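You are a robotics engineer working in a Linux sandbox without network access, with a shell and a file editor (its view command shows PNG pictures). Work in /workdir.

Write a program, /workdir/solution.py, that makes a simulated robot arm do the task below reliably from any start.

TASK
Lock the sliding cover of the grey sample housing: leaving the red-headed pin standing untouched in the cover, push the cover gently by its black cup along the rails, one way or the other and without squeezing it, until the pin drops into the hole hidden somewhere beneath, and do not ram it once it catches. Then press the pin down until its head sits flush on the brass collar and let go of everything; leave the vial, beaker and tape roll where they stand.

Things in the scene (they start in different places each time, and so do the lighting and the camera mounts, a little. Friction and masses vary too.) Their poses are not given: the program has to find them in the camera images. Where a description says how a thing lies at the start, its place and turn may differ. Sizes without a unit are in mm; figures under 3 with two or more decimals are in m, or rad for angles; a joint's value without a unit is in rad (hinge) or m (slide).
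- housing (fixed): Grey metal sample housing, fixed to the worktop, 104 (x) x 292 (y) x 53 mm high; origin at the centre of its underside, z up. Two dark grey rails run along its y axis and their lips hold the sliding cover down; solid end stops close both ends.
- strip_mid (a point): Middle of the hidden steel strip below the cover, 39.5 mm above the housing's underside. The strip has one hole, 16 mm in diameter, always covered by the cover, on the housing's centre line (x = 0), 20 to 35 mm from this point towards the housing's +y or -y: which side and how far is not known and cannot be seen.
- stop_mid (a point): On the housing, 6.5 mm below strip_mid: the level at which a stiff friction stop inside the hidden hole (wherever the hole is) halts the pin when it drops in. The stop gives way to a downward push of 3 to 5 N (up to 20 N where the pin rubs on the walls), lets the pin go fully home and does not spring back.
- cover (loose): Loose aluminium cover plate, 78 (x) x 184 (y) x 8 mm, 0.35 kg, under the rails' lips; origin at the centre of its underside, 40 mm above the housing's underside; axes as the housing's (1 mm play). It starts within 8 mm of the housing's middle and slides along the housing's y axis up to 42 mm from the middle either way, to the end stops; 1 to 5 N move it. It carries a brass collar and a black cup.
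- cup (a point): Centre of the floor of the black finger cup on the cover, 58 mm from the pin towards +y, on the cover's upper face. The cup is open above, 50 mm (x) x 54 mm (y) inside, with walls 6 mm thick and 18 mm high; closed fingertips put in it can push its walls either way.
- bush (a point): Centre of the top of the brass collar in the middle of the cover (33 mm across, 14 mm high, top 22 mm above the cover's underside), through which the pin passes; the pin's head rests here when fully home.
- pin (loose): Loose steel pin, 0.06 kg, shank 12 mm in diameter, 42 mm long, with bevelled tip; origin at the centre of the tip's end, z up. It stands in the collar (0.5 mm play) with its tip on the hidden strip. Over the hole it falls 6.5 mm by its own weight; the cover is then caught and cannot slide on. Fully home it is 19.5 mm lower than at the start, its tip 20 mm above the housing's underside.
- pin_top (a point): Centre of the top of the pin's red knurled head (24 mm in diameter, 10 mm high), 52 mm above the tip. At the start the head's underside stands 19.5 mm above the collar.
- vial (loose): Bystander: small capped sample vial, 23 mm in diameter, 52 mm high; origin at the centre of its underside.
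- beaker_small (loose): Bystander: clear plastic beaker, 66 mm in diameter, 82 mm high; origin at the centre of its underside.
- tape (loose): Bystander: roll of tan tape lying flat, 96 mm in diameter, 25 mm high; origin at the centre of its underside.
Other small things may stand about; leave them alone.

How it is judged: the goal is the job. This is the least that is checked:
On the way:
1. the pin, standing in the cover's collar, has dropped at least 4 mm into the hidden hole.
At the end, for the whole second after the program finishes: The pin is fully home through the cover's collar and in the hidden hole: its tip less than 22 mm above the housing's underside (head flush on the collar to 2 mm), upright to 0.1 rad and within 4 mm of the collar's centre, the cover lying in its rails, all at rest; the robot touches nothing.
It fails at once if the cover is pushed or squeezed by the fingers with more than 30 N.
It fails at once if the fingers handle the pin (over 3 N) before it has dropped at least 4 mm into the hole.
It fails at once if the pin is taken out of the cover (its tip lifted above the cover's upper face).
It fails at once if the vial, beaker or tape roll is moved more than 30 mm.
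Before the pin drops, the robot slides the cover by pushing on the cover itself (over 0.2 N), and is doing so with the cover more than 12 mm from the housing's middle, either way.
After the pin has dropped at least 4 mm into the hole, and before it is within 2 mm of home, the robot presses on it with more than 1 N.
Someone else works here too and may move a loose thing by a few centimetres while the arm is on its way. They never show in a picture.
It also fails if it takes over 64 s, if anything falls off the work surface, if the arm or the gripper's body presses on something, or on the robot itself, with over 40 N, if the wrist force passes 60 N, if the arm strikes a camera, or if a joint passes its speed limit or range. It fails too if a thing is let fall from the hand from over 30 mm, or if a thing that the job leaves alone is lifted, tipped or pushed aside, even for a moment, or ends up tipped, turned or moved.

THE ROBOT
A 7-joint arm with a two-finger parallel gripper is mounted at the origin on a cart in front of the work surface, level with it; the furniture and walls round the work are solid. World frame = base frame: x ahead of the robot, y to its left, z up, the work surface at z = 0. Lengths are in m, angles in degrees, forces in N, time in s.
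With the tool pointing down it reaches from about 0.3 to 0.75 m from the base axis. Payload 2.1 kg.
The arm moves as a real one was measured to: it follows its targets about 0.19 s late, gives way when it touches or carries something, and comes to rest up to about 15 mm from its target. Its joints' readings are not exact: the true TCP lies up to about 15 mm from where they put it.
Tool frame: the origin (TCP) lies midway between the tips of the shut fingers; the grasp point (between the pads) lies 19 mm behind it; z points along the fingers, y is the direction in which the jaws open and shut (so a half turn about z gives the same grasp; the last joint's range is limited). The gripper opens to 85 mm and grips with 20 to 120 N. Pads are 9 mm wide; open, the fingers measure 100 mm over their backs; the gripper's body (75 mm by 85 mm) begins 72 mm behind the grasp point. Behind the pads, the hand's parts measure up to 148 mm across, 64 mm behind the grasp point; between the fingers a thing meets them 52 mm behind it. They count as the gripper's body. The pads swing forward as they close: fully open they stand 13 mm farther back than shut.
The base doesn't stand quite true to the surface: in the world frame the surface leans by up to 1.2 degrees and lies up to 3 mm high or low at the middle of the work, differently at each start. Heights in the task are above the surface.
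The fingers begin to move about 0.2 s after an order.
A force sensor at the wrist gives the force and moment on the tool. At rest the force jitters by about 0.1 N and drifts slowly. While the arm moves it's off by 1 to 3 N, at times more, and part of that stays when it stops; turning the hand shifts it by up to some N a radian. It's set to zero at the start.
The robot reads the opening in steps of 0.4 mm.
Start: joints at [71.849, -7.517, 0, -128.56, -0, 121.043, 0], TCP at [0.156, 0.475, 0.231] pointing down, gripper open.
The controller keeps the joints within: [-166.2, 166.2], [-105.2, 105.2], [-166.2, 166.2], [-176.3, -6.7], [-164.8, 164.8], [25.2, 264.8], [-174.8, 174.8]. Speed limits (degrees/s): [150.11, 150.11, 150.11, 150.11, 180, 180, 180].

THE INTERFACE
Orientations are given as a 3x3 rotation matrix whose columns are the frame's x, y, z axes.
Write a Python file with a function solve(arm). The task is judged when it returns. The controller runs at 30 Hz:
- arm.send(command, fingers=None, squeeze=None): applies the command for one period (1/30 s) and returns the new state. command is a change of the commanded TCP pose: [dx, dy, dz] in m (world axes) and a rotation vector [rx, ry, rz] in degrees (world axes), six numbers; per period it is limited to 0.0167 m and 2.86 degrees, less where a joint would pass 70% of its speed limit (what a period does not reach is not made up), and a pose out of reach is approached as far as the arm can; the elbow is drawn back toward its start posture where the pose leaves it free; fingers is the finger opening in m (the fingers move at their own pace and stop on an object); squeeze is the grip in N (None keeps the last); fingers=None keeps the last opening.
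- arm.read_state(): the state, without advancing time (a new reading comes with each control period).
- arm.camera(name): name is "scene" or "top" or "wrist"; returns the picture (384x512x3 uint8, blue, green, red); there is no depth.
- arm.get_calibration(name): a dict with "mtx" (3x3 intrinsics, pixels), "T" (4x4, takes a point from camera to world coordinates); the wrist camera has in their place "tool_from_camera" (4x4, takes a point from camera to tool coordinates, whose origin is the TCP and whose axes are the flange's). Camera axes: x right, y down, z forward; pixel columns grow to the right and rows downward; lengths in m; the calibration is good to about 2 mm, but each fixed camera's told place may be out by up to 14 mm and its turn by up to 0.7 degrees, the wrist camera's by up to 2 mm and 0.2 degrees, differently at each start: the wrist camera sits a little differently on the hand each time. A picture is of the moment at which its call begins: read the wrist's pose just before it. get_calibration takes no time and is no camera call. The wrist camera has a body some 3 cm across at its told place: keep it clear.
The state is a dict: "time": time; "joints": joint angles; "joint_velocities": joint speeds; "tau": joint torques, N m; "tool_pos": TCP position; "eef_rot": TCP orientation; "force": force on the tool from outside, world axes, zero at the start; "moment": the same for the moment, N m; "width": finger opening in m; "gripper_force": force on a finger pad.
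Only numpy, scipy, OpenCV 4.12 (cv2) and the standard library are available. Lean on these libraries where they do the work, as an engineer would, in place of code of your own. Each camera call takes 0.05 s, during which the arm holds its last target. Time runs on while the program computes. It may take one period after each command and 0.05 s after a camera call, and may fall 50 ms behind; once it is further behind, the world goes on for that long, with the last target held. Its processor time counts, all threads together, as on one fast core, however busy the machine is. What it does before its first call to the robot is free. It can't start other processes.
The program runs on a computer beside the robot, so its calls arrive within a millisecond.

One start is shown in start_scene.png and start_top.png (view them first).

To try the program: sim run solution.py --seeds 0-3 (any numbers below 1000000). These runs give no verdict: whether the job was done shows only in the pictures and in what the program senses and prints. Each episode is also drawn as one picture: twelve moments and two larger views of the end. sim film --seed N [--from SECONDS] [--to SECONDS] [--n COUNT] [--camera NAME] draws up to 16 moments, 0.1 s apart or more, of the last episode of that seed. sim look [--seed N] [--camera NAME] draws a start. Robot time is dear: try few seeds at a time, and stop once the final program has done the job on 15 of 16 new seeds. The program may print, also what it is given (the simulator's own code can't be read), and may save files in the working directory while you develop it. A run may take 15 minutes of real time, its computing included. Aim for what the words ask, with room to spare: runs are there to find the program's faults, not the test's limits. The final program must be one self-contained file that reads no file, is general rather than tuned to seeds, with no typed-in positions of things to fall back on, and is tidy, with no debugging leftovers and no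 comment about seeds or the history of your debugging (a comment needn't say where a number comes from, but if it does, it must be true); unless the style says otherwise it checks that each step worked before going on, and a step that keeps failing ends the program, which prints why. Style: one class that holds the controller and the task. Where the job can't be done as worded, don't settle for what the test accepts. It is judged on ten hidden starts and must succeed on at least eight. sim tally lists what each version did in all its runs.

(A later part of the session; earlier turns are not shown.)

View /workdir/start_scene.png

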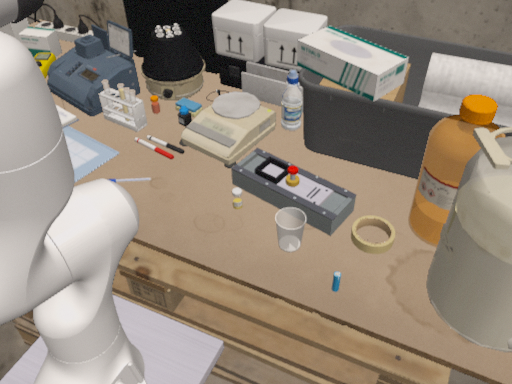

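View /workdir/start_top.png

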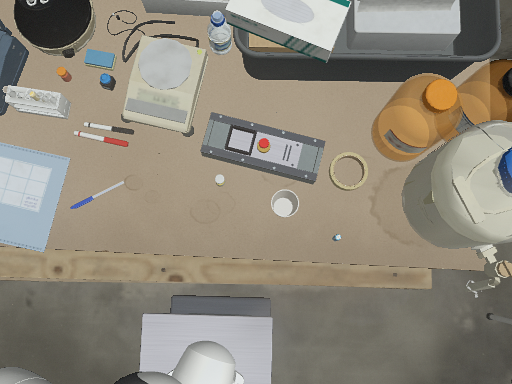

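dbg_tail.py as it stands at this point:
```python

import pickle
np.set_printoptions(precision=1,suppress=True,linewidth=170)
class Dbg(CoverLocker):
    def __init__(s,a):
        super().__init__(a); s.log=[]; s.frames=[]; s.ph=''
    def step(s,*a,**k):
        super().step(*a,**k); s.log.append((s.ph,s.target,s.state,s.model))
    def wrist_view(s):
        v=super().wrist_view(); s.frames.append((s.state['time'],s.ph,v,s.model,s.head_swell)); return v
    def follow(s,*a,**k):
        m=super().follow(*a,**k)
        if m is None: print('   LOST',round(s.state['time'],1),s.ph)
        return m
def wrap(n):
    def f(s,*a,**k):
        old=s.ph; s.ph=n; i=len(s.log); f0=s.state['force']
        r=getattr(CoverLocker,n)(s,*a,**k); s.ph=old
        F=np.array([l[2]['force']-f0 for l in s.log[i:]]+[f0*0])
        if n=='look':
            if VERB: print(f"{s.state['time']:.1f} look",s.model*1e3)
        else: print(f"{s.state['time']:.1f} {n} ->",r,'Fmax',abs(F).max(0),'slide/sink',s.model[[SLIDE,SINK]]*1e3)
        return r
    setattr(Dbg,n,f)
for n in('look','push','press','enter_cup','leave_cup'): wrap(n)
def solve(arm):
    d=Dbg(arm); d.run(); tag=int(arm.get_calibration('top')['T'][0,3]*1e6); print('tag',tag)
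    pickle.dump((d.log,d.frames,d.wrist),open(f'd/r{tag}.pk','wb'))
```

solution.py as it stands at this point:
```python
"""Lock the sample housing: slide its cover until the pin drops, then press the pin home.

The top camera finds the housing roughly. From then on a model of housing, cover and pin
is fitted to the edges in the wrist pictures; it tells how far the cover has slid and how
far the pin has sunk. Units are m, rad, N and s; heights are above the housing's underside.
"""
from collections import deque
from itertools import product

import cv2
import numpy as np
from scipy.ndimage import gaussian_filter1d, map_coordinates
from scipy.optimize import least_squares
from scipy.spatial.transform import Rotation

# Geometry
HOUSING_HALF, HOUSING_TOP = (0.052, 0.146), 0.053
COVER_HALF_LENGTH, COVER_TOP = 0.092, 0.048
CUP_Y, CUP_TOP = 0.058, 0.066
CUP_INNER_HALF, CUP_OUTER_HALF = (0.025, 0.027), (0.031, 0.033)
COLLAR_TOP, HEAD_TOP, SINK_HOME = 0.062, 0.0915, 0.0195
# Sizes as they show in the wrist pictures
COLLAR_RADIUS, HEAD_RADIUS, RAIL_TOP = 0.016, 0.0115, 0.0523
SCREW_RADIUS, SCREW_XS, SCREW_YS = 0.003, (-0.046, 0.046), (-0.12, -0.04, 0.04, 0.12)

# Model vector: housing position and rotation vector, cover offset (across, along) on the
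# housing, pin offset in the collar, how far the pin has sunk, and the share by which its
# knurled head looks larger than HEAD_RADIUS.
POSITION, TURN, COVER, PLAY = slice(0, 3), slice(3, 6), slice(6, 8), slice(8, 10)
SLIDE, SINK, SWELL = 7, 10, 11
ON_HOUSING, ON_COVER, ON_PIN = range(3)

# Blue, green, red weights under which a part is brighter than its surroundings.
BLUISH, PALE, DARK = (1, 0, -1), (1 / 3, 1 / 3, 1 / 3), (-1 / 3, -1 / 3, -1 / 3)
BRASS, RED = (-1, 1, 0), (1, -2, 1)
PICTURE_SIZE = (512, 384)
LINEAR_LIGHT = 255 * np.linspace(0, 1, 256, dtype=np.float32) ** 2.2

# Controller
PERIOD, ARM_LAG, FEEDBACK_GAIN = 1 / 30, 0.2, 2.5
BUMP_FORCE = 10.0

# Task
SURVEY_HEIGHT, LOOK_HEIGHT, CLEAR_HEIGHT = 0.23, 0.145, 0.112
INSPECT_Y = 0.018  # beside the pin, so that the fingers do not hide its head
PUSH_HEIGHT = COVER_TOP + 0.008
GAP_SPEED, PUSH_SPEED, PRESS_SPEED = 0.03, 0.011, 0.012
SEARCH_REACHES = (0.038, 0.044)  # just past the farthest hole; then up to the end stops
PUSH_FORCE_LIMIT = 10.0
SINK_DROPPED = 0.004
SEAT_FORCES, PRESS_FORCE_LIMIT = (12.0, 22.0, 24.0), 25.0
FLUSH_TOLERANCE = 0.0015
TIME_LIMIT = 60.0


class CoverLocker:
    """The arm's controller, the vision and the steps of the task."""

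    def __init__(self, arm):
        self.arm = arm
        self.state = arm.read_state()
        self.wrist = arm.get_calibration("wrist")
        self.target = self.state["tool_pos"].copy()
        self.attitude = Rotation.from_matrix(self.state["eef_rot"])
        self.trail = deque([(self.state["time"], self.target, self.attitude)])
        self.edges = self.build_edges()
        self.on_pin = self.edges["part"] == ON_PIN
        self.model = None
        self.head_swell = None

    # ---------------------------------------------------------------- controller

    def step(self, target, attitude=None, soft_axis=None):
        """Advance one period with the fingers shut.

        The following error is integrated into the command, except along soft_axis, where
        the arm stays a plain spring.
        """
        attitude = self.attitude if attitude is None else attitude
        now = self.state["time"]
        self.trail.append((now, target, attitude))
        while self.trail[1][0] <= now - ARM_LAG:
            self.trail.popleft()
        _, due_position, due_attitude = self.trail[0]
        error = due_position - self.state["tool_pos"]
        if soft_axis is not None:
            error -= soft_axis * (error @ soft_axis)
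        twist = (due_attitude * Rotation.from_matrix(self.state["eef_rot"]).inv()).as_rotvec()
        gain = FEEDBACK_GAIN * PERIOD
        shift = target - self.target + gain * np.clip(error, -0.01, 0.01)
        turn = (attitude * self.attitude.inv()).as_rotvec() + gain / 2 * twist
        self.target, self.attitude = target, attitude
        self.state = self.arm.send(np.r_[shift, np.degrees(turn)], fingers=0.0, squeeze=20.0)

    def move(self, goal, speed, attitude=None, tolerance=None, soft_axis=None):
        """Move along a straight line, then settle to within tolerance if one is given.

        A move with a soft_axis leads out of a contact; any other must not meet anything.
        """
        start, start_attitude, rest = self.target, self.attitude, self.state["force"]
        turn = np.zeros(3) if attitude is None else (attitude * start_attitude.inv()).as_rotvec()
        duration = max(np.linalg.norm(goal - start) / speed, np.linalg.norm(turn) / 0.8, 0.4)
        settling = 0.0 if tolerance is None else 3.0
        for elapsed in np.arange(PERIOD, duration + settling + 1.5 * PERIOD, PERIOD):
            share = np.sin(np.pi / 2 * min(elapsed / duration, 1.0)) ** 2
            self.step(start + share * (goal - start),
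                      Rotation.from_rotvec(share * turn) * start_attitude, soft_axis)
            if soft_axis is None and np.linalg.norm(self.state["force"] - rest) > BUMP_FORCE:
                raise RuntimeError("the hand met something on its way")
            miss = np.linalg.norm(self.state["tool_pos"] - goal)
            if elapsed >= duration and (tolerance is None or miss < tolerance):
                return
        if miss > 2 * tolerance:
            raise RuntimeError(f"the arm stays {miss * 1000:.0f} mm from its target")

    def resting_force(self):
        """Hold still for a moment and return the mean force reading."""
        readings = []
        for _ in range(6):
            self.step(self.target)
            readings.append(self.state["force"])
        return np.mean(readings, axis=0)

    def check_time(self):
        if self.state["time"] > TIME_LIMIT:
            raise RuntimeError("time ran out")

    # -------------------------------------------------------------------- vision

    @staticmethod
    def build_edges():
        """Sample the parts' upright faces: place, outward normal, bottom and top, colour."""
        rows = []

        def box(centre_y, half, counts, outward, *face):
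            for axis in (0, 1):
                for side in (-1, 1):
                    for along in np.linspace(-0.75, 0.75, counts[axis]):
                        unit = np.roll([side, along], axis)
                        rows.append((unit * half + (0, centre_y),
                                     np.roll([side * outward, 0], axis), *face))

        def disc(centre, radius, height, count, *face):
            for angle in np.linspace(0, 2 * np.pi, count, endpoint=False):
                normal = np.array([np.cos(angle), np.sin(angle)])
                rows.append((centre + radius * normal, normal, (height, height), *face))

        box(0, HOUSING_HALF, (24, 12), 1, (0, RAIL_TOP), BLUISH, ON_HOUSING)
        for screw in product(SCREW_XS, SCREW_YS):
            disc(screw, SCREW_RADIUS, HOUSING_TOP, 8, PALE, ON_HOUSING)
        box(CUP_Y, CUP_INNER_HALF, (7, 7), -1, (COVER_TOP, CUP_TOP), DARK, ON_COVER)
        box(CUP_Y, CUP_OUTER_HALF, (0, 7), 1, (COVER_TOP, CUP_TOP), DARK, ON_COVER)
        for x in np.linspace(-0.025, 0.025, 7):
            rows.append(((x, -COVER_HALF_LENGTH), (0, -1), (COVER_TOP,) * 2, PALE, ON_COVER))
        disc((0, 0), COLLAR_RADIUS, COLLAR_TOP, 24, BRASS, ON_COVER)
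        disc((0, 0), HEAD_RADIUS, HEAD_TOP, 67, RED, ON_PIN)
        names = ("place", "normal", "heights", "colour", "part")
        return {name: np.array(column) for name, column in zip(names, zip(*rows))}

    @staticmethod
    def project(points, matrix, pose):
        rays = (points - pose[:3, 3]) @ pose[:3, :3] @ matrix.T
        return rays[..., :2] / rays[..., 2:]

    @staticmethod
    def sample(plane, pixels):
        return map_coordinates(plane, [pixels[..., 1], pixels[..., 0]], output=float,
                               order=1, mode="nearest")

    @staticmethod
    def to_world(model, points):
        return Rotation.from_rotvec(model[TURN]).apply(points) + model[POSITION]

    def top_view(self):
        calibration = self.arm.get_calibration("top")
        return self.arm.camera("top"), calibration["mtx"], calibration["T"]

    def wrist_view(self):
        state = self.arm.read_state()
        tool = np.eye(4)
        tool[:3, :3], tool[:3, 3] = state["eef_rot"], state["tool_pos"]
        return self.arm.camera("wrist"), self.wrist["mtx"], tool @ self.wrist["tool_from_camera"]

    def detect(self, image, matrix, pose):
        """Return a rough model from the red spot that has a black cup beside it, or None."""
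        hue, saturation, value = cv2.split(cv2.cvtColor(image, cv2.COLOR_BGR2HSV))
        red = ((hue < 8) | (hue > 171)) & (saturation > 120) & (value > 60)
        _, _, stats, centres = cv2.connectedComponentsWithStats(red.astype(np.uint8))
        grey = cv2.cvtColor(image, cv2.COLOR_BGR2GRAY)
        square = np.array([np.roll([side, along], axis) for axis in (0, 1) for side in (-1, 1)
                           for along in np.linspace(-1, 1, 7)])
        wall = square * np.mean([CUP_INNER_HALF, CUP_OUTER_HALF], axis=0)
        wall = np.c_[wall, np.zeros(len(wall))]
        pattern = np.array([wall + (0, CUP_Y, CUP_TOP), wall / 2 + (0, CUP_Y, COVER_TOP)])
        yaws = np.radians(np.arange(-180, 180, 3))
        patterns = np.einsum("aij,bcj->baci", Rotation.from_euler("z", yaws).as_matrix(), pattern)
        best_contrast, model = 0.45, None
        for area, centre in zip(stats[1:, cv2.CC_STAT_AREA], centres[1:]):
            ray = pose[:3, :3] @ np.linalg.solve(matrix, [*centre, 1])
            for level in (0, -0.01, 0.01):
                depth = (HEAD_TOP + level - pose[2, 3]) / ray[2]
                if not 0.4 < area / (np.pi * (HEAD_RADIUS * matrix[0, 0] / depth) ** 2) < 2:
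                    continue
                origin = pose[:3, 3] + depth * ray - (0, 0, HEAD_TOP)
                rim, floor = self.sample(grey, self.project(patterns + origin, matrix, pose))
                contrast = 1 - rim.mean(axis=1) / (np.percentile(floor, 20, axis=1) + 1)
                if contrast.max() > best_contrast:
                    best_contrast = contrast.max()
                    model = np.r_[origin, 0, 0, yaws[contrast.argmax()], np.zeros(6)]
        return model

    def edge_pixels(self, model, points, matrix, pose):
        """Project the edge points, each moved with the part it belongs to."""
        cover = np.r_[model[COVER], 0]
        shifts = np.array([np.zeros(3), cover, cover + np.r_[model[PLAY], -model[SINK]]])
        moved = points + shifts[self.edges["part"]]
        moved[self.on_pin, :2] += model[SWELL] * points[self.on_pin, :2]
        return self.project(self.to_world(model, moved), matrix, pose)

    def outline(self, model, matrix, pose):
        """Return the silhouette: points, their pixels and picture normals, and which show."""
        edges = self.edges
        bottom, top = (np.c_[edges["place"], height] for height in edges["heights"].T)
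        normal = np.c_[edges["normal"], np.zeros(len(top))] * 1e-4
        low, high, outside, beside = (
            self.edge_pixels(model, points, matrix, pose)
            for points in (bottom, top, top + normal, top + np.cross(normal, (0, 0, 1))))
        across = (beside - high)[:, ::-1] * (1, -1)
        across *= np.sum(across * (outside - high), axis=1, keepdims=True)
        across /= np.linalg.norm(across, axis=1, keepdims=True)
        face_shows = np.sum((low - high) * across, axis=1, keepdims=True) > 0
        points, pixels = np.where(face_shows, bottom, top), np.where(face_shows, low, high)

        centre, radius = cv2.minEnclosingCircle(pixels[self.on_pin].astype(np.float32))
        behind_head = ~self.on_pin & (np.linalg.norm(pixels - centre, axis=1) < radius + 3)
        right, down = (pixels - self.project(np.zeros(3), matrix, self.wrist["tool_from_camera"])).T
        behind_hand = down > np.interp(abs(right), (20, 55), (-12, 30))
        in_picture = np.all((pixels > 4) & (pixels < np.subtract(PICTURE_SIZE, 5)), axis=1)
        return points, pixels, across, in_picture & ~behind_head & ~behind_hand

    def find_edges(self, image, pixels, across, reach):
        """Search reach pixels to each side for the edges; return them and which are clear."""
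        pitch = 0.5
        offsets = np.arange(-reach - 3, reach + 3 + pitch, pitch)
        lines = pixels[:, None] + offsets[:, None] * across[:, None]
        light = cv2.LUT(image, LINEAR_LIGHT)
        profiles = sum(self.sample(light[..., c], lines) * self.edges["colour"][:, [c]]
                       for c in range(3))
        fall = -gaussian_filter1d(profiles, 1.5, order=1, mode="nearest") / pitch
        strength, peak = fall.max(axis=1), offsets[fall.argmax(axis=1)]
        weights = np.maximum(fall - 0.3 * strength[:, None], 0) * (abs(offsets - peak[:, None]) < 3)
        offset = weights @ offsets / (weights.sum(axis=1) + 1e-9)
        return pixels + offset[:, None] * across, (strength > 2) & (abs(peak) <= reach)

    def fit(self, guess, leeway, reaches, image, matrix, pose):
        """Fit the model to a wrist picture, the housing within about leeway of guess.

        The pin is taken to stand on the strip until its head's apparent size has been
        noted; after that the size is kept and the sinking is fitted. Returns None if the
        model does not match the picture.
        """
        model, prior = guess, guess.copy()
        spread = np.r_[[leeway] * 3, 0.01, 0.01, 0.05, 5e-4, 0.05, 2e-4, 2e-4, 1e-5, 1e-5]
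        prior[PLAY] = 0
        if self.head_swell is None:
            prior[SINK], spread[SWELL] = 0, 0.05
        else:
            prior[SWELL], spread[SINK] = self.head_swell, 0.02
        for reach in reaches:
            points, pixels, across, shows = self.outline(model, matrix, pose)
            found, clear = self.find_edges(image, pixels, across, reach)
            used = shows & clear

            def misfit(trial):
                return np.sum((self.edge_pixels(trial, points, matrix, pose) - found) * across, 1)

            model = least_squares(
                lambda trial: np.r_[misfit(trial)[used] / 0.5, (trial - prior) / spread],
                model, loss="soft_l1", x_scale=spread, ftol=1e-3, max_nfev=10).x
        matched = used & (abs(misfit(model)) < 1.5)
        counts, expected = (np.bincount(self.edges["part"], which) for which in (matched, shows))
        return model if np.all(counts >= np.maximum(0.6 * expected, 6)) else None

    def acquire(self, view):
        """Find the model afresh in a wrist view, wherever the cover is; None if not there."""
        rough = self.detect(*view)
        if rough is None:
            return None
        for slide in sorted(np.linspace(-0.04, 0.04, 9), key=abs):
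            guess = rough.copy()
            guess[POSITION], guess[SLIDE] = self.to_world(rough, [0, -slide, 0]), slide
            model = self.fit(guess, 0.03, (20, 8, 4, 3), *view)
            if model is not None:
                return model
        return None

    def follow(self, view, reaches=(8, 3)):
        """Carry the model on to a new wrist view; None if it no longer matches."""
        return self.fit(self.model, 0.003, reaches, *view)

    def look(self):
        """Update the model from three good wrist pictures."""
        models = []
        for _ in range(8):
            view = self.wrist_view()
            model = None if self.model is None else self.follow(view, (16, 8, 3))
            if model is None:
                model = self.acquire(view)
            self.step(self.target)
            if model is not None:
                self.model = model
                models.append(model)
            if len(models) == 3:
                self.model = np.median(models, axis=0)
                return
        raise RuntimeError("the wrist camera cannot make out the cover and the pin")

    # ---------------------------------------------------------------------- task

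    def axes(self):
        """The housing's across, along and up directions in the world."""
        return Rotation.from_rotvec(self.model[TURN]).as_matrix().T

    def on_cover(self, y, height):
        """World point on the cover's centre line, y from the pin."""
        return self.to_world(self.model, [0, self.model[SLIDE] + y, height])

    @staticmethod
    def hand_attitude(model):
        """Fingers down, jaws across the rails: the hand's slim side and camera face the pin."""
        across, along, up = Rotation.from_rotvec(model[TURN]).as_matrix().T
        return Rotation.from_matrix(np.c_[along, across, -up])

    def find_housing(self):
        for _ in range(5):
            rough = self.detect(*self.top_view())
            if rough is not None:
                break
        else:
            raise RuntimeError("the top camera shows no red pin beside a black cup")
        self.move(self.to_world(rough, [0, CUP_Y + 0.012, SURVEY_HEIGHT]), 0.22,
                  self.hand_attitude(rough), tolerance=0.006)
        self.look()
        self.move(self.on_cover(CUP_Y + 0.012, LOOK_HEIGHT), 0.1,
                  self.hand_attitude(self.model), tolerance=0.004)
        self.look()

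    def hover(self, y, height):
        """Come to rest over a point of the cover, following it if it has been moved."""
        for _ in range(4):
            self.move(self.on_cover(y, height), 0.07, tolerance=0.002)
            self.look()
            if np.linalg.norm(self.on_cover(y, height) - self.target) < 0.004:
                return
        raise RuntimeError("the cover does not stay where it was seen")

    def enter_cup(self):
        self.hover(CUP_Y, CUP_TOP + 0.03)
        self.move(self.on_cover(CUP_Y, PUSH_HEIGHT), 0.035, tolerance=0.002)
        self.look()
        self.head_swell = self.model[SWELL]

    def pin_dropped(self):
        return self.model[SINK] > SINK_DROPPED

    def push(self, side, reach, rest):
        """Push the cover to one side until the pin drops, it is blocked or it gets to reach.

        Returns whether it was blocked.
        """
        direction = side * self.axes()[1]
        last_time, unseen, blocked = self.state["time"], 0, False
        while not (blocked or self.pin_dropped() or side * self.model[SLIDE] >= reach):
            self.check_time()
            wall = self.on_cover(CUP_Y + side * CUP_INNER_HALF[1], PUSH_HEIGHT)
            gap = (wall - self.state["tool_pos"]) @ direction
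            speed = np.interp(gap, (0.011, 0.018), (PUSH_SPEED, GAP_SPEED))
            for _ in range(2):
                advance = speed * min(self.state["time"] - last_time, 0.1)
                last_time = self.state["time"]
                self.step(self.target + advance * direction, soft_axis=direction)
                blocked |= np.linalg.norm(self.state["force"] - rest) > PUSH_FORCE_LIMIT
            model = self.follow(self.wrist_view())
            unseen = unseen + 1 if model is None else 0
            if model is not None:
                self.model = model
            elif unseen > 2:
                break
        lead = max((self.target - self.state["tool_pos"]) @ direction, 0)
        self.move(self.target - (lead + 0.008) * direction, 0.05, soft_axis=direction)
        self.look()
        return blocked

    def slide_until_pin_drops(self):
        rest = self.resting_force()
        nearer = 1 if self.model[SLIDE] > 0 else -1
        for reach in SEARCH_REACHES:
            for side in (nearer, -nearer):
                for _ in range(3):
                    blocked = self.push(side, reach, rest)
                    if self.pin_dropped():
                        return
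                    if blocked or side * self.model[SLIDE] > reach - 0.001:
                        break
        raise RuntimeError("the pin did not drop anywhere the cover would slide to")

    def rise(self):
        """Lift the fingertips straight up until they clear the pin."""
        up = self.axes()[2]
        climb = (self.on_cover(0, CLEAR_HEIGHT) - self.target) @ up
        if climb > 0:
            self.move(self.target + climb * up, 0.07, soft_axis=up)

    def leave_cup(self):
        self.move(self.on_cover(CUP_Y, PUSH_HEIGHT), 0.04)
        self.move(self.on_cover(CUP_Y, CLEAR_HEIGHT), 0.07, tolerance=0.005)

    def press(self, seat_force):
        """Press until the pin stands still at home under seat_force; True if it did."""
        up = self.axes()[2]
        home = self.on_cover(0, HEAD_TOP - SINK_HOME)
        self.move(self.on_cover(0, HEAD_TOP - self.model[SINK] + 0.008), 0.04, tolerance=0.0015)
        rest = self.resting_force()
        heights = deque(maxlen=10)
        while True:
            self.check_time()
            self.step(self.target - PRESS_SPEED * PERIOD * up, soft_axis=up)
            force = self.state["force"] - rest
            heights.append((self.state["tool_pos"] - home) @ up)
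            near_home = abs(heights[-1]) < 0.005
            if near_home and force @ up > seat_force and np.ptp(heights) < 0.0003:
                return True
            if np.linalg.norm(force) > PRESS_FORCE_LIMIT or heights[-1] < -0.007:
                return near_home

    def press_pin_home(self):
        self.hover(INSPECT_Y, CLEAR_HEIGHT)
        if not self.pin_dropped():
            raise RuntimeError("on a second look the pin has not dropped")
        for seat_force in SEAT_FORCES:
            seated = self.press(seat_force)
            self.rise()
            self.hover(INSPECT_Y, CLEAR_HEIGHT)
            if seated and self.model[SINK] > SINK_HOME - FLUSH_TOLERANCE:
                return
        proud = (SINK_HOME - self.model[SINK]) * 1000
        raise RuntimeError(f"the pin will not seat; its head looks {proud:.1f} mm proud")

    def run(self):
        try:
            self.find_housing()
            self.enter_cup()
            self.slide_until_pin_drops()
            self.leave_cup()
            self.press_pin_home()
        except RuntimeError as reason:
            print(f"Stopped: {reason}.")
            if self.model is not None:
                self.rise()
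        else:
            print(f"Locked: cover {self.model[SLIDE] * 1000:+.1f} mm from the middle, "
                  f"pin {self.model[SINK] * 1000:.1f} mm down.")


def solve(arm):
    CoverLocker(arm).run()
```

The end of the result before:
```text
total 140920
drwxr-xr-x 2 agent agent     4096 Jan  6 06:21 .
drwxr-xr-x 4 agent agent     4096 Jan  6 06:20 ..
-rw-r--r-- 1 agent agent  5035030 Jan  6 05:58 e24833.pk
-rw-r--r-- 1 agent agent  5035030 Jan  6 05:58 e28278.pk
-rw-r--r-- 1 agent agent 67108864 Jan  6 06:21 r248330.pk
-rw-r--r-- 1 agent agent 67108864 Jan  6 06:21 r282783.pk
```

```bash
cd /workdir; sed -i 's/(0.038, 0.044)/(0.036, 0.044)/' solution.py
sed -i "s/pickle.dump((d.log,d.frames,d.wrist)/pickle.dump((d.log,[f for f in d.frames if f[1]=='look'][:60],d.wrist)/" dbg_tail.py
(cat solution.py; echo VERB=0; cat dbg_tail.py) > dbg.py; sim run dbg.py --seeds 3-6
cat > tr.py <<'E'
import pickle,sys,numpy as np
from solution import *
np.set_printoptions(precision=1,suppress=True,linewidth=170)
log,fr,w=pickle.load(open(sys.argv[1],'rb'))
for ph,t,s,m in log[::int(sys.argv[3])]:
    if ph in sys.argv[2].split(','):
        R=Rotation.from_rotvec(m[TURN]).inv();o=m[:3];sl=np.array([0,m[7],0])
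        print(f"{s['time']:.2f}",ph,'tcp',(R.apply(s['tool_pos']-o)-sl)*1e3,'lead',R.apply(t-s['tool_pos'])*1e3,'F',R.apply(s['force']),m[[7,10]]*1e3)
E
python3 tr.py $(ls -t d/r*.pk|head -1) push,press 6
```

```text
seed 3: ran (30.15 s)
  peaks (forces smoothed over 0.04 s; joint_speed as a share of its limit): {'wrist_N': 13.6, 'joint_speed': 0.3}
  printed:
    6.5 enter_cup -> None Fmax [1.4 1.3 1.2] slide/sink [-1.1  0. ]
    12.0 push -> False Fmax [1.1 1.4 1.2] slide/sink [-39.   -0.1]
    19.9 push -> False Fmax [1.9 2.5 3. ] slide/sink [26.6  6.7]
    21.2 leave_cup -> None Fmax [2.1 1.2 1.8] slide/sink [26.6  6.7]
    27.1 press -> True Fmax [ 3.9  1.5 11.9] slide/sink [26.7  7.3]
    Locked: cover +26.2 mm from the middle, pin 19.9 mm down.
    tag 239783
seed 4: ran (23.2 s)
  peaks (forces smoothed over 0.04 s; joint_speed as a share of its limit): {'wrist_N': 13.15, 'joint_speed': 0.26}
  printed:
    6.5 enter_cup -> None Fmax [1.2 1.4 1.7] slide/sink [-1.3 -0. ]
    10.7 push -> False Fmax [1.9 1.5 1.1] slide/sink [-22.5   6.8]
    12.0 leave_cup -> None Fmax [1.3 1.2 2. ] slide/sink [-22.5   6.8]
    19.2 press -> True Fmax [ 2.2  1.5 12. ] slide/sink [-22.2   6.1]
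    Locked: cover -22.2 mm from the middle, pin 19.2 mm down.
    tag 279615
seed 5: ran (30.58 s)
  peaks (forces smoothed over 0.04 s; joint_speed as a share of its limit): {'wrist_N': 13.41, 'joint_speed': 0.27}
  printed:
    6.5 enter_cup -> None Fmax [2.4 1.5 2.6] slide/sink [-1.3 -0. ]
    12.2 push -> False Fmax [1.  1.5 1. ] slide/sink [-38.9  -0.4]
       LOST 19.6 push
    20.4 push -> False Fmax [1.7 2.2 2.7] slide/sink [26.9  6.7]
    21.7 leave_cup -> None Fmax [2.6 2.2 2.2] slide/sink [26.9  6.7]
    27.5 press -> True Fmax [ 4.2  1.3 11.9] slide/sink [26.9  7.1]
    Locked: cover +26.7 mm from the middle, pin 20.1 mm down.
    tag 239956
seed 6: ran (31.05 s)
  peaks (forces smoothed over 0.04 s; joint_speed as a share of its limit): {'wrist_N': 13.6, 'joint_speed': 0.28}
  printed:
    6.5 enter_cup -> None Fmax [1.3 1.3 1.8] slide/sink [-8. -0.]
    11.7 push -> False Fmax [0.9 1.7 1.3] slide/sink [-38.3  -0.3]
       LOST 19.4 push
       LOST 19.5 push
       LOST 19.6 push
    20.4 push -> False Fmax [2.5 2.6 3.3] slide/sink [32.1  6.2]
    21.7 leave_cup -> None Fmax [1.2 1.5 1.5] slide/sink [32.1  6.2]
    27.8 press -> True Fmax [ 3.8  1.1 11.8] slide/sink [31.9  6.8]
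    Locked: cover +31.7 mm from the middle, pin 20.2 mm down.
    tag 263835
seed 3 drawn, picture: /workdir/pics/film_9_3.png
seed 4 drawn, picture: /workdir/pics/film_9_4.png
seed 5 drawn, picture: /workdir/pics/film_9_5.png
seed 6 drawn, picture: /workdir/pics/film_9_6.png
4 run
6.68 push tcp [ 0.4 56.6 52.1] lead [0.1 0.1 3.8] F [-0.5  0.1  0.1] [-8. -0.]
7.03 push tcp [ 0.3 53.6 52. ] lead [ 0.2 -5.8  3.9] F [-0.9  0.8  0.3] [-8.1 -0.2]
7.38 push tcp [ 0.4 42.3 51.9] lead [ 0.6 -4.4  4. ] F [-0.4  0.4  0.4] [-8.1  0.2]
7.73 push tcp [ 0.7 36.7 52.5] lead [ 0.6 -2.8  3.6] F [-0.6  0.9 -0.1] [-8.5  0.5]
8.08 push tcp [ 1.3 35.9 53.6] lead [ 0.1 -4.8  2.5] F [-0.6  0.7 -0.7] [-9.5  0.3]
8.43 push tcp [ 1.9 35.6 54.9] lead [-0.4 -4.9  1.2] F [-0.5  1.5 -0.4] [-12.8   0.1]
8.78 push tcp [ 2.1 35.4 55.5] lead [-0.5 -5.4  0.6] F [-0.4  1.3 -0.1] [-16.    0.1]
9.13 push tcp [ 2.2 35.3 55.9] lead [-0.4 -5.8  0.4] F [-0.5  1.1 -0.4] [-19.2   0.2]
9.48 push tcp [ 2.1 35.3 56.2] lead [-0.2 -6.2  0.2] F [-0.3  1.4 -0.7] [-22.4   0.2]
9.83 push tcp [ 2.2 35.2 56.5] lead [-0.  -6.7  0.1] F [-0.7  1.1 -0.3] [-25.6   0.2]
10.18 push tcp [ 2.3 35.2 56.7] lead [-0.  -7.2 -0.1] F [-0.6  1.1 -0.3] [-28.8   0.4]
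10.53 push tcp [ 2.4 35.2 56.8] lead [ 0.  -7.7 -0.2] F [-0.5  1.7 -0.6] [-32.    0.3]
10.88 push tcp [ 2.5 35.1 56.9] lead [ 0.1 -8.3 -0.4] F [-0.9  1.3 -0.3] [-35.2   0.1]
11.13 push tcp [ 2.6 34.2 57.1] lead [ 0.  -0.9 -0.5] F [-1.   0.7 -0.1] [-36.2   0.2]
11.33 push tcp [ 3.9 38.6 57.7] lead [-1.3  5.  -1. ] F [-0.5  0.2  0.2] [-36.2   0.2]
11.68 push tcp [ 4.5 50.6 58. ] lead [-2.3 -4.7 -1.1] F [-0.4 -0.   0. ] [-38.3  -0.3]
12.03 push tcp [ 4.6 52.8 57.6] lead [-2.5  1.9 -1.1] F [-1.  -0.3  0.1] [-38.3  -0.4]
12.38 push tcp [ 4.6 62.3 57. ] lead [-3.   2.6 -1.2] F [-0.1 -0.4  0.3] [-38.2  -0.5]
12.73 push tcp [ 4.  71.3 56.8] lead [-2.8  3.8 -1.2] F [-1.4 -0.4 -0.1] [-38.2  -0.5]
13.08 push tcp [ 3.4 79.1 56.5] lead [-2.6  1.3 -1.1] F [-0.  -1.   0.3] [-38.   -0.6]
13.43 push tcp [ 3.3 79.  56.2] lead [-2.5  4.  -1.1] F [-0.9 -1.5  1.3] [-36.8  -0.5]
13.78 push tcp [ 3.1 79.3 56.1] lead [-2.5  4.4 -1.1] F [-0.4 -1.7  2.6] [-33.7  -0.2]
14.13 push tcp [ 2.7 79.3 56.2] lead [-2.2  4.7 -1.2] F [-0.6 -1.8  3.2] [-30.3  -0.4]
14.48 push tcp [ 1.8 79.3 56.1] lead [-1.4  4.8 -1.2] F [ 0.4 -1.7  2.6] [-26.6  -0.2]
14.83 push tcp [ 1.7 79.3 56. ] lead [-1.4  5.4 -1.3] F [ 1.  -2.4  2.5] [-23.3  -0.4]
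15.18 push tcp [ 1.5 79.3 56.1] lead [-1.4  5.9 -1.4] F [ 1.7 -2.1  1.9] [-20.1  -0.3]
15.53 push tcp [ 0.7 79.5 55.7] lead [-0.8  5.4 -1.1] F [ 1.4 -2.3  1.6] [-16.   -0.3]
15.88 push tcp [-0.3 79.2 55.2] lead [ 0.   5.3 -0.7] F [ 1.7 -2.   1.2] [-11.9  -0.1]
16.23 push tcp [-1.  79.2 55. ] lead [ 0.6  5.2 -0.5] F [ 1.7 -2.3  1.7] [-7.9 -0.2]
16.58 push tcp [-1.6 79.1 54.8] lead [ 1.   4.9 -0.4] F [ 1.9 -1.8  0.8] [-3.8 -0.3]
16.93 push tcp [-2.1 79.1 54.9] lead [ 1.3  4.7 -0.4] F [ 1.4 -1.8  1.3] [ 0.2 -0.2]
17.28 push tcp [-2.6 79.  54.8] lead [ 1.6  4.6 -0.5] F [ 0.7 -1.8  0.7] [4.2 0. ]
17.63 push tcp [-3.1 79.  54.8] lead [ 1.9  4.5 -0.5] F [ 1.1 -1.6  0.3] [ 8.1 -0. ]
17.98 push tcp [-3.5 78.9 55. ] lead [ 2.1  4.5 -0.6] F [ 1.2 -1.5  0.7] [11.8 -0.2]
18.33 push tcp [-3.9 78.9 54.8] lead [ 2.4  4.7 -0.7] F [ 0.9 -2.   0.4] [15.4 -0.3]
18.68 push tcp [-4.3 78.9 54.7] lead [ 2.8  4.8 -0.8] F [ 1.3 -2.   0.8] [19.  -0.3]
19.03 push tcp [-4.9 78.5 54.6] lead [ 3.1  5.2 -0.8] F [ 1.3 -1.2  1. ] [22.7  0.2]
19.38 push tcp [-5.1 78.7 54.4] lead [ 3.3  5.6 -0.9] F [ 0.7 -1.1  0.8] [25.9  0.3]
19.73 push tcp [-5.1 83.  54.2] lead [ 3.2  4.6 -0.7] F [-0.1 -1.7  2.4] [25.9  0.3]
19.93 push tcp [-4.9 84.1 54.2] lead [ 3.  -5.  -0.5] F [-1.  -1.6  2.9] [25.9  0.3]
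20.13 push tcp [-5.5 82.5 52.7] lead [ 3.7 -8.5  1.1] F [0.  0.2 0.7] [25.9  0.3]
23.63 press tcp [  0.6  20.8 111.3] lead [ 0.7 -2.4 -1.5] F [-0.6  0.   0.2] [31.9  6.8]
23.83 press tcp [  1.6  19.9 110.1] lead [-0.9 -9.7 -7.9] F [-1.2  0.8  0.1] [31.9  6.8]
24.03 press tcp [  2.7  12.9 103.8] lead [ -2.5 -10.6  -9. ] F [ 0.6  0.9 -0. ] [31.9  6.8]
24.23 press tcp [ 1.7  2.2 94.5] lead [-1.7 -2.2 -1.8] F [-1.1 -0.1 -0.5] [31.9  6.8]
24.43 press tcp [ 0.7 -2.4 90. ] lead [-0.7  2.4  2.7] F [-0.6 -0.  -0.2] [31.9  6.8]
24.63 press tcp [ 0.8 -2.5 89.9] lead [-0.8  2.5  1.2] F [-0.6  0.4  0.2] [31.9  6.8]
24.83 press tcp [ 0.8 -2.4 89.4] lead [-0.8  2.4 -0.7] F [-0.7  0.1  0.2] [31.9  6.8]
25.03 press tcp [-0.2 -2.1 87.8] lead [ 0.2  2.1 -1.5] F [-0.6  0.   0.1] [31.9  6.8]
25.23 press tcp [-0.7 -0.9 85.7] lead [ 0.7  0.9 -1.8] F [-0.5  0.5  0.3] [31.9  6.8]
25.43 press tcp [-0.6  0.2 83.4] lead [ 0.6 -0.2 -1.9] F [-0.4  0.6  0.6] [31.9  6.8]
25.63 press tcp [-0.1  0.7 81.1] lead [ 0.1 -0.7 -2. ] F [-1.  -0.3  2.2] [31.9  6.8]
25.83 press tcp [ 0.5  0.6 81.1] lead [-0.5 -0.6 -4.4] F [-0.6  0.2  2.7] [31.9  6.8]
26.03 press tcp [ 0.7  0.5 80.2] lead [-0.7 -0.5 -5.9] F [-1.2  0.4  3.3] [31.9  6.8]
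26.23 press tcp [ 0.5  0.4 78. ] lead [-0.5 -0.4 -6.1] F [-0.7  0.3  2.9] [31.9  6.8]
26.43 press tcp [ 0.2  0.3 75.3] lead [-0.2 -0.3 -5.8] F [-1.2  0.7  2.4] [31.9  6.8]
26.63 press tcp [ 0.   0.3 72.8] lead [-0.  -0.3 -5.7] F [-1.   0.8  2.9] [31.9  6.8]
26.83 press tcp [-0.   0.3 70.4] lead [ 0.  -0.3 -5.7] F [-1.2  0.4  3.2] [31.9  6.8]
27.03 press tcp [-0.1  0.4 68.5] lead [ 0.1 -0.4 -6.2] F [-2.4  0.5  6.7] [31.9  6.8]
27.23 press tcp [-0.   0.3 68.5] lead [ 0.  -0.3 -8.6] F [-2.6  0.6  6.9] [31.9  6.8]
27.43 press tcp [-0.   0.3 68.5] lead [  0.   -0.3 -11. ] F [-3.2  0.8  8.9] [31.9  6.8]
27.63 press tcp [ 0.1  0.3 68.5] lead [ -0.1  -0.3 -13.4] F [-3.5  0.8 10.6] [31.9  6.8]
27.83 press tcp [ 0.5  0.3 68.4] lead [ -0.5  -0.3 -15.7] F [-4.3  0.9 12.3] [31.9  6.8]
```

```bash
cd /workdir; cat > an.py <<'E'
import pickle,glob,numpy as np,cv2
from solution import *
np.set_printoptions(precision=1,suppress=True,linewidth=170)
out=[]
for f in sorted(glob.glob('d/r*.pk')):
    log,fr,w=pickle.load(open(f,'rb'))
    P=[((Rotation.from_rotvec(m[TURN]).inv().apply(s['tool_pos']-m[:3]))[2]*1e3,s['force'][2]) for ph,t,s,m in log if ph=='press']
    P=np.array(P);c=np.argmax((P[:,1]-P[0,1]>1.5)&(P[:,0]<90));print(f,'contact',P[c,0].round(1),'end',P[-1,0].round(1),'width',log[-1][2]['width'])
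    L=CoverLocker.__new__(CoverLocker); L.edges=L.build_edges(); L.wrist=w;L.on_pin=L.edges['part']==2
    for t,ph,v,m,hs in fr[11::3]:
        L.model=m;L.head_swell=hs;a=L.follow(v); a=m if a is None else a
        _,px,ac,sh=L.outline(a,*v[1:]); fo,cl=L.find_edges(v[0],px,ac,3); ok=sh&cl&(abs(((fo-px)*ac).sum(1))<1.5)
        print('  ',round(t,1),np.bincount(L.edges['part'],ok),np.bincount(L.edges['part'],sh),a[6:]*1e3)
        if '263835' in f:
            o=cv2.resize(v[0],None,fx=3,fy=3,interpolation=cv2.INTER_CUBIC)
            for p,k,s_ in zip(px,ok,sh):
                if s_:cv2.circle(o,tuple(int(round(x)) for x in p*3+1),2,(0,255,0) if k else (255,0,255),-1)
            out.append(o[:900,350:1050])
cv2.imwrite('m.png',np.vstack([np.hstack(out[1:3]),np.hstack(out[3:5])]))
E
python3 an.py
```

View /workdir/m.png

```text
d/r239783.pk contact 81.5 end 68.8 width 0.0
   6.4 [63. 33. 64.] [64. 37. 67.] [  0.1  -1.1  -0.1  -0.1   0.  -13.9]
   11.9 [62. 31. 64.] [62. 32. 67.] [ -0.1 -39.   -0.1  -0.   -0.2 -12.3]
   19.8 [59. 43. 59.] [59. 43. 67.] [ -0.3  26.6  -0.4  -0.2   6.7 -12.3]
   22.8 [75. 31. 67.] [75. 33. 67.] [ -0.3  26.7  -0.   -0.6   7.4 -12.3]
   28.8 [75. 36. 67.] [75. 36. 67.] [  0.1  26.3   0.   -0.5  20.1 -12.3]
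d/r239956.pk contact 83.4 end 70.7 width 0.0
   6.4 [63. 35. 64.] [64. 35. 67.] [ 0.  -1.3 -0.   0.1 -0.   6.6]
   12.1 [57. 34. 67.] [57. 34. 67.] [ -0.8 -38.8   0.    0.3  -0.4   7.4]
   20.3 [59. 43. 67.] [59. 43. 67.] [ 0.5 26.9 -0.2 -0.1  6.6  7.4]
   23.3 [76. 32. 67.] [76. 32. 67.] [ 0.2 26.9 -0.  -0.4  7.1  7.4]
   29.2 [76. 35. 67.] [76. 35. 67.] [ 0.3 26.7  0.1 -0.4 20.1  7.4]
d/r263835.pk contact 81.1 end 68.4 width 0.0
   6.4 [64. 36. 63.] [64. 36. 67.] [ 0.1 -8.  -0.   0.1 -0.  -6. ]
   11.6 [59. 33. 64.] [59. 33. 67.] [  0.9 -38.3  -0.    0.2  -0.3  -6.9]
   20.3 [62. 43. 62.] [62. 43. 67.] [-0.4 32.  -0.2  0.2  6.4 -6.9]
   23.4 [74. 38. 67.] [74. 38. 67.] [-0.4 31.9  0.  -0.1  6.7 -6.9]
   29.7 [76. 35. 67.] [76. 36. 67.] [ 0.2 31.7  0.  -0.5 20.2 -6.9]
d/r279615.pk contact 84.2 end 71.4 width 0.0
   6.4 [63. 37. 63.] [64. 37. 67.] [ 0.  -1.3 -0.   0.1 -0.  -0.3]
   10.6 [65. 34. 67.] [65. 34. 67.] [ -0.7 -22.5  -0.1   0.6   6.8   0.3]
   12.8 [89. 31. 67.] [89. 31. 67.] [ -0.9 -22.2  -0.1   0.    6.1   0.3]
   21.8 [94. 37. 67.] [94. 37. 67.] [ -0.8 -22.2   0.1  -0.   19.2   0.3]
```

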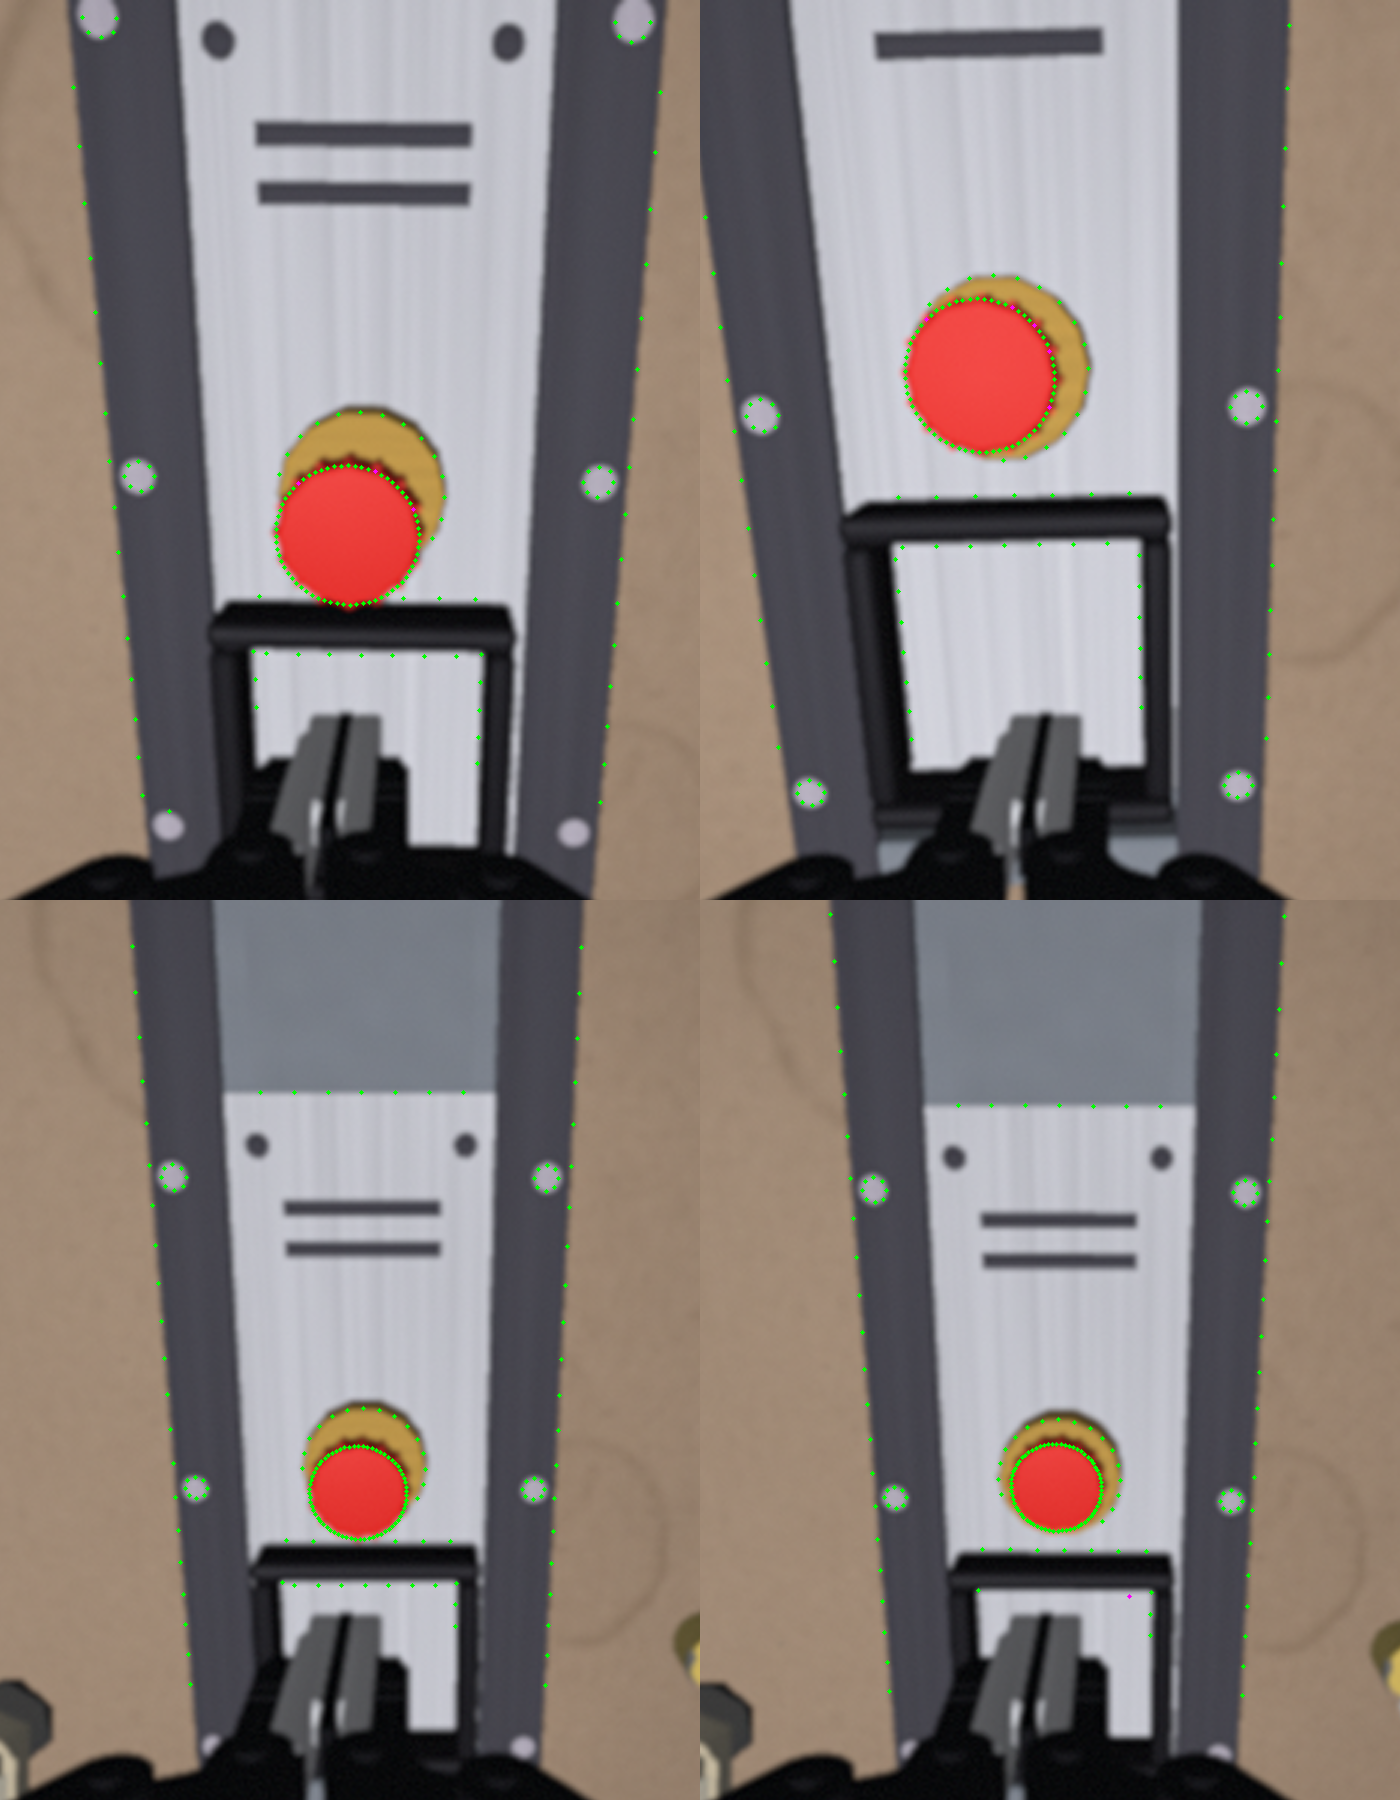

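```bash
cd /workdir; cat > pert.py <<'E'
import pickle,glob,numpy as np,time
from solution import *
rng=np.random.default_rng(0);n=bad=0;T=[];E=[];ab=an=0
for f in sorted(glob.glob('d/r*.pk')):
    log,fr,w=pickle.load(open(f,'rb'))
    L=CoverLocker.__new__(CoverLocker); L.edges=L.build_edges(); L.wrist=w;L.on_pin=L.edges['part']==2
    for t,ph,v,m,hs in fr[2::3]:
        L.head_swell=hs
        a=L.acquire(v);an+=1
        if a is None or abs(a-m)[[7,10]].max()>.001: ab+=1;print('acq',t,None if a is None else (a-m)[[7,10]])
        for k in range(8):
            L.model=m.copy();L.model[7]+=rng.uniform(-.003,.003);L.model[:3]+=rng.normal(0,3e-4,3)
            if hs is not None and m[10]>.004:L.model[10]-=.0065
            t0=time.process_time();a=L.follow(v);T.append(time.process_time()-t0);n+=1
            if a is None: bad+=1
            else:E.append(abs(a-m)[[7,10]])
print(bad,n,np.mean(T),np.max(T),np.max(E,0),'acq',ab,an)
E
export OMP_NUM_THREADS=1; python3 pert.py
python3 - <<'E'
s=open('solution.py').read()
s=s.replace('model, loss="soft_l1", x_scale=spread, ftol=1e-3, max_nfev=10).x','model, loss="soft_l1", f_scale=reach / 2, x_scale=spread, ftol=1e-3, max_nfev=30).x').replace("reaches=(8, 3)","reaches=(10, 5, 3)")
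open('solution.py','w').write(s)
E
python3 pert.py
```

```text
acq 11.9167 [0.08197687 0.00066982]
acq 28.7667 None
acq 29.2 None
acq 11.5667 [8.00175975e-02 2.57923462e-06]
acq 29.6667 None
0 248 0.015170295354838707 0.019565935000000145 [0.00013349 0.00050916] acq 5 31
acq 28.7667 None
acq 29.2 None
acq 11.5667 [ 7.99654801e-02 -5.01027597e-05]
acq 29.6667 None
0 248 0.020843022931451592 0.031682154000000295 [9.81630815e-05 5.15405213e-04] acq 4 31
```

```bash
cd /workdir; python3 - <<'E'
s=open('solution.py').read()
def R(a,b):
    global s
    assert a in s,a
    s=s.replace(a,b)
a=s.index("    def acquire(");b=s.index("    def follow(")
s=s[:a]+'''    def acquire(self, view):
        """Search a wrist view for the cover anywhere on its rails; None if it is not there."""
        rough = self.detect(*view) if self.model is None else self.model
        if rough is None:
            return None
        for slide in sorted(np.linspace(-COVER_TRAVEL, COVER_TRAVEL, 9), key=abs):
            guess = rough.copy()
            guess[SLIDE] = slide
            if self.model is None:  # so far only the pin's place is known, not the housing's
                guess[POSITION] = self.to_world(rough, [0, -slide, 0])
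            model = self.fit(guess, 0.02, (20, 10, 5, 3), *view)
            if model is not None and abs(model[SLIDE]) < COVER_TRAVEL + 0.002:
                return model
        return None

'''+s[b:]
R("COVER_HALF_LENGTH, COVER_TOP = 0.092, 0.048","COVER_HALF_LENGTH, COVER_TOP, COVER_TRAVEL = 0.092, 0.048, 0.042")
R('''else 3.0
''','''else 2.0
        misses = deque(maxlen=6)
''')
R('''            miss = np.linalg.norm(self.state["tool_pos"] - goal)
            if elapsed >= duration and (tolerance is None or miss < tolerance):
                return
        if miss > 2 * tolerance:
            raise RuntimeError(f"the arm stays {miss * 1000:.0f} mm from its target")''','''            misses.append(np.linalg.norm(self.state["tool_pos"] - goal))
            if elapsed >= duration and (tolerance is None or max(misses) < tolerance):
                return
        if misses[-1] > 2 * tolerance:
            raise RuntimeError(f"the arm stays {misses[-1] * 1000:.0f} mm from its target")''')
R("0.07, tolerance=0.002)","0.06, tolerance=0.003)")
R("0.035, tolerance=0.002)","0.025, tolerance=0.0025)")
R("0.04, tolerance=0.0015)","0.025, tolerance=0.0025)")
R("+ 0.008), 0.025","+ 0.007), 0.025")
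R("0.22,\n","0.18,\n")
R("tolerance=0.006","tolerance=0.008");R("self.model), tolerance=0.004","self.model), tolerance=0.006")
R('''                blocked |= np.linalg.norm(self.state["force"] - rest) > PUSH_FORCE_LIMIT
''','''                force = self.state["force"] - rest
                blocked |= -force @ direction > CATCH_FORCE or np.linalg.norm(force) > BUMP_FORCE
''')
R("PUSH_FORCE_LIMIT = 10.0","CATCH_FORCE = 9.0");R("BUMP_FORCE = 10.0","BUMP_FORCE = 12.0")
R("near_home = abs(heights[-1]) < 0.005","near_home = heights[-1] < 0.004")
R('''            if np.linalg.norm(force) > PRESS_FORCE_LIMIT or heights[-1] < -0.007:
                return near_home
''','''            if np.linalg.norm(force) > PRESS_FORCE_LIMIT:
                return near_home
            if heights[-1] < -0.008:  # the fingertips have missed the head
                return False
''')
R("(12.0, 22.0, 24.0)","(14.0, 22.0, 24.0)")
open('solution.py','w').write(s)
t=open('dbg_tail.py').read()
t=t.replace("[f for f in d.frames if f[1]=='look'][:60]","[f for i,f in enumerate(d.frames) if any(g[1]=='look' for g in d.frames[i:i+8])][:80]")
open('dbg_tail.py','w').write(t)
E
OMP_NUM_THREADS=1 sed 's/a=L.acquire(v)/L.model=m.copy();L.model[7]=0;a=L.acquire(v)/' pert.py > p2.py; OMP_NUM_THREADS=1 python3 p2.py; rm d/r*.pk
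(cat solution.py; echo VERB=0; cat dbg_tail.py) > dbg.py; sim run dbg.py --seeds 5-6
cat > lost.py <<'E'
import pickle,glob,numpy as np,solution
from solution import *
np.set_printoptions(precision=1,suppress=True,linewidth=170)
ls=least_squares
for f in sorted(glob.glob('d/r*.pk')):
    log,fr,w=pickle.load(open(f,'rb'))
    L=CoverLocker.__new__(CoverLocker); L.edges=L.build_edges(); L.wrist=w;L.on_pin=L.edges['part']==2
    for t,ph,v,m,hs in [x for x in fr if x[1]=='push'][-6:]:
        L.model=m;L.head_swell=hs
        solution.least_squares=lambda *a,**k:ls(*a,**{**k,'f_scale':1,'max_nfev':10});old=L.follow(v,(8,3))
        solution.least_squares=ls;a=L.follow(v);new=a is not None;a=a if new else m
        _,px,ac,sh=L.outline(a,*v[1:]); fo,cl=L.find_edges(v[0],px,ac,3); ok=sh&cl&(abs(((fo-px)*ac).sum(1))<1.5)
        print(round(t,1),old is not None,new,np.bincount(L.edges['part'],ok),np.bincount(L.edges['part'],sh),a[6:]*1e3)
E
python3 lost.py
```

```text
0 248 0.019434276229838687 0.02953277299999968 [9.81630815e-05 5.15405213e-04] acq 0 31
seed 5: ran (37.13 s)
  peaks (forces smoothed over 0.04 s; joint_speed as a share of its limit): {'wrist_N': 15.47, 'joint_speed': 0.22}
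  printed:
    11.0 enter_cup -> None Fmax [1.5 1.4 2.1] slide/sink [-1.3 -0. ]
    16.3 push -> False Fmax [0.9 1.4 1.3] slide/sink [-38.9  -0.2]
    24.6 push -> False Fmax [1.9 2.4 4.1] slide/sink [26.5  6.6]
    27.2 leave_cup -> None Fmax [2.  1.4 1.6] slide/sink [26.5  6.6]
    33.9 press -> True Fmax [ 3.7  0.7 14.1] slide/sink [26.3  7.3]
    Locked: cover +26.5 mm from the middle, pin 19.9 mm down.
    tag 239956
seed 6: ran (37.33 s, 0.06 s of it while the program computed)
  peaks (forces smoothed over 0.04 s; joint_speed as a share of its limit): {'wrist_N': 15.58, 'joint_speed': 0.23}
  printed:
    11.4 enter_cup -> None Fmax [1.1 1.3 2.9] slide/sink [-8.1 -0. ]
    16.4 push -> False Fmax [1.  1.7 1. ] slide/sink [-39.6   0.4]
    24.6 push -> False Fmax [2.2 2.6 1.5] slide/sink [29.7  6.6]
    27.3 leave_cup -> None Fmax [1.9 1.8 1.5] slide/sink [29.7  6.6]
    34.0 press -> True Fmax [ 4.3  1.2 14.3] slide/sink [29.6  7.8]
    Locked: cover +29.6 mm from the middle, pin 20.1 mm down.
    tag 263835
seed 5 drawn, picture: /workdir/pics/film_11_5.png
seed 6 drawn, picture: /workdir/pics/film_11_6.png
2 run
23.2 True True [58. 41. 66.] [58. 41. 67.] [ 0.5 15.9 -0.2 -0.2  0.1  8.2]
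23.4 True True [57. 42. 66.] [57. 42. 67.] [ 0.6 17.1 -0.2  0.  -0.3  8.2]
23.5 True True [58. 41. 66.] [58. 41. 67.] [ 0.6 18.6 -0.1  1.2 -0.3  8.2]
23.6 True True [60. 41. 65.] [60. 41. 67.] [ 0.5 20.4 -0.1  2.4  0.1  8.2]
23.7 True True [61. 41. 67.] [61. 41. 67.] [ 0.5 22.2 -0.   2.5  0.3  8.2]
23.8 True True [62. 43. 67.] [62. 43. 67.] [ 0.4 24.1 -0.5 -0.4  6.7  8.2]
23.2 True True [60. 42. 61.] [60. 42. 67.] [-0.3 20.7 -0.3  0.1 -0.2 -3.8]
23.4 True True [62. 42. 61.] [62. 42. 67.] [-0.3 22.  -0.2  1.  -0.2 -3.8]
23.5 True True [62. 42. 59.] [62. 42. 67.] [-0.3 23.3 -0.1  2.5  0.2 -3.8]
23.6 True True [62. 42. 60.] [62. 42. 67.] [-0.3 24.5 -0.1  2.5  0.3 -3.8]
23.7 True True [62. 42. 60.] [62. 42. 67.] [-0.3 25.8 -0.1  2.5  0.4 -3.8]
23.8 False True [62. 42. 62.] [62. 42. 67.] [-0.3 27.  -0.2 -0.8  5.1 -3.8]
```

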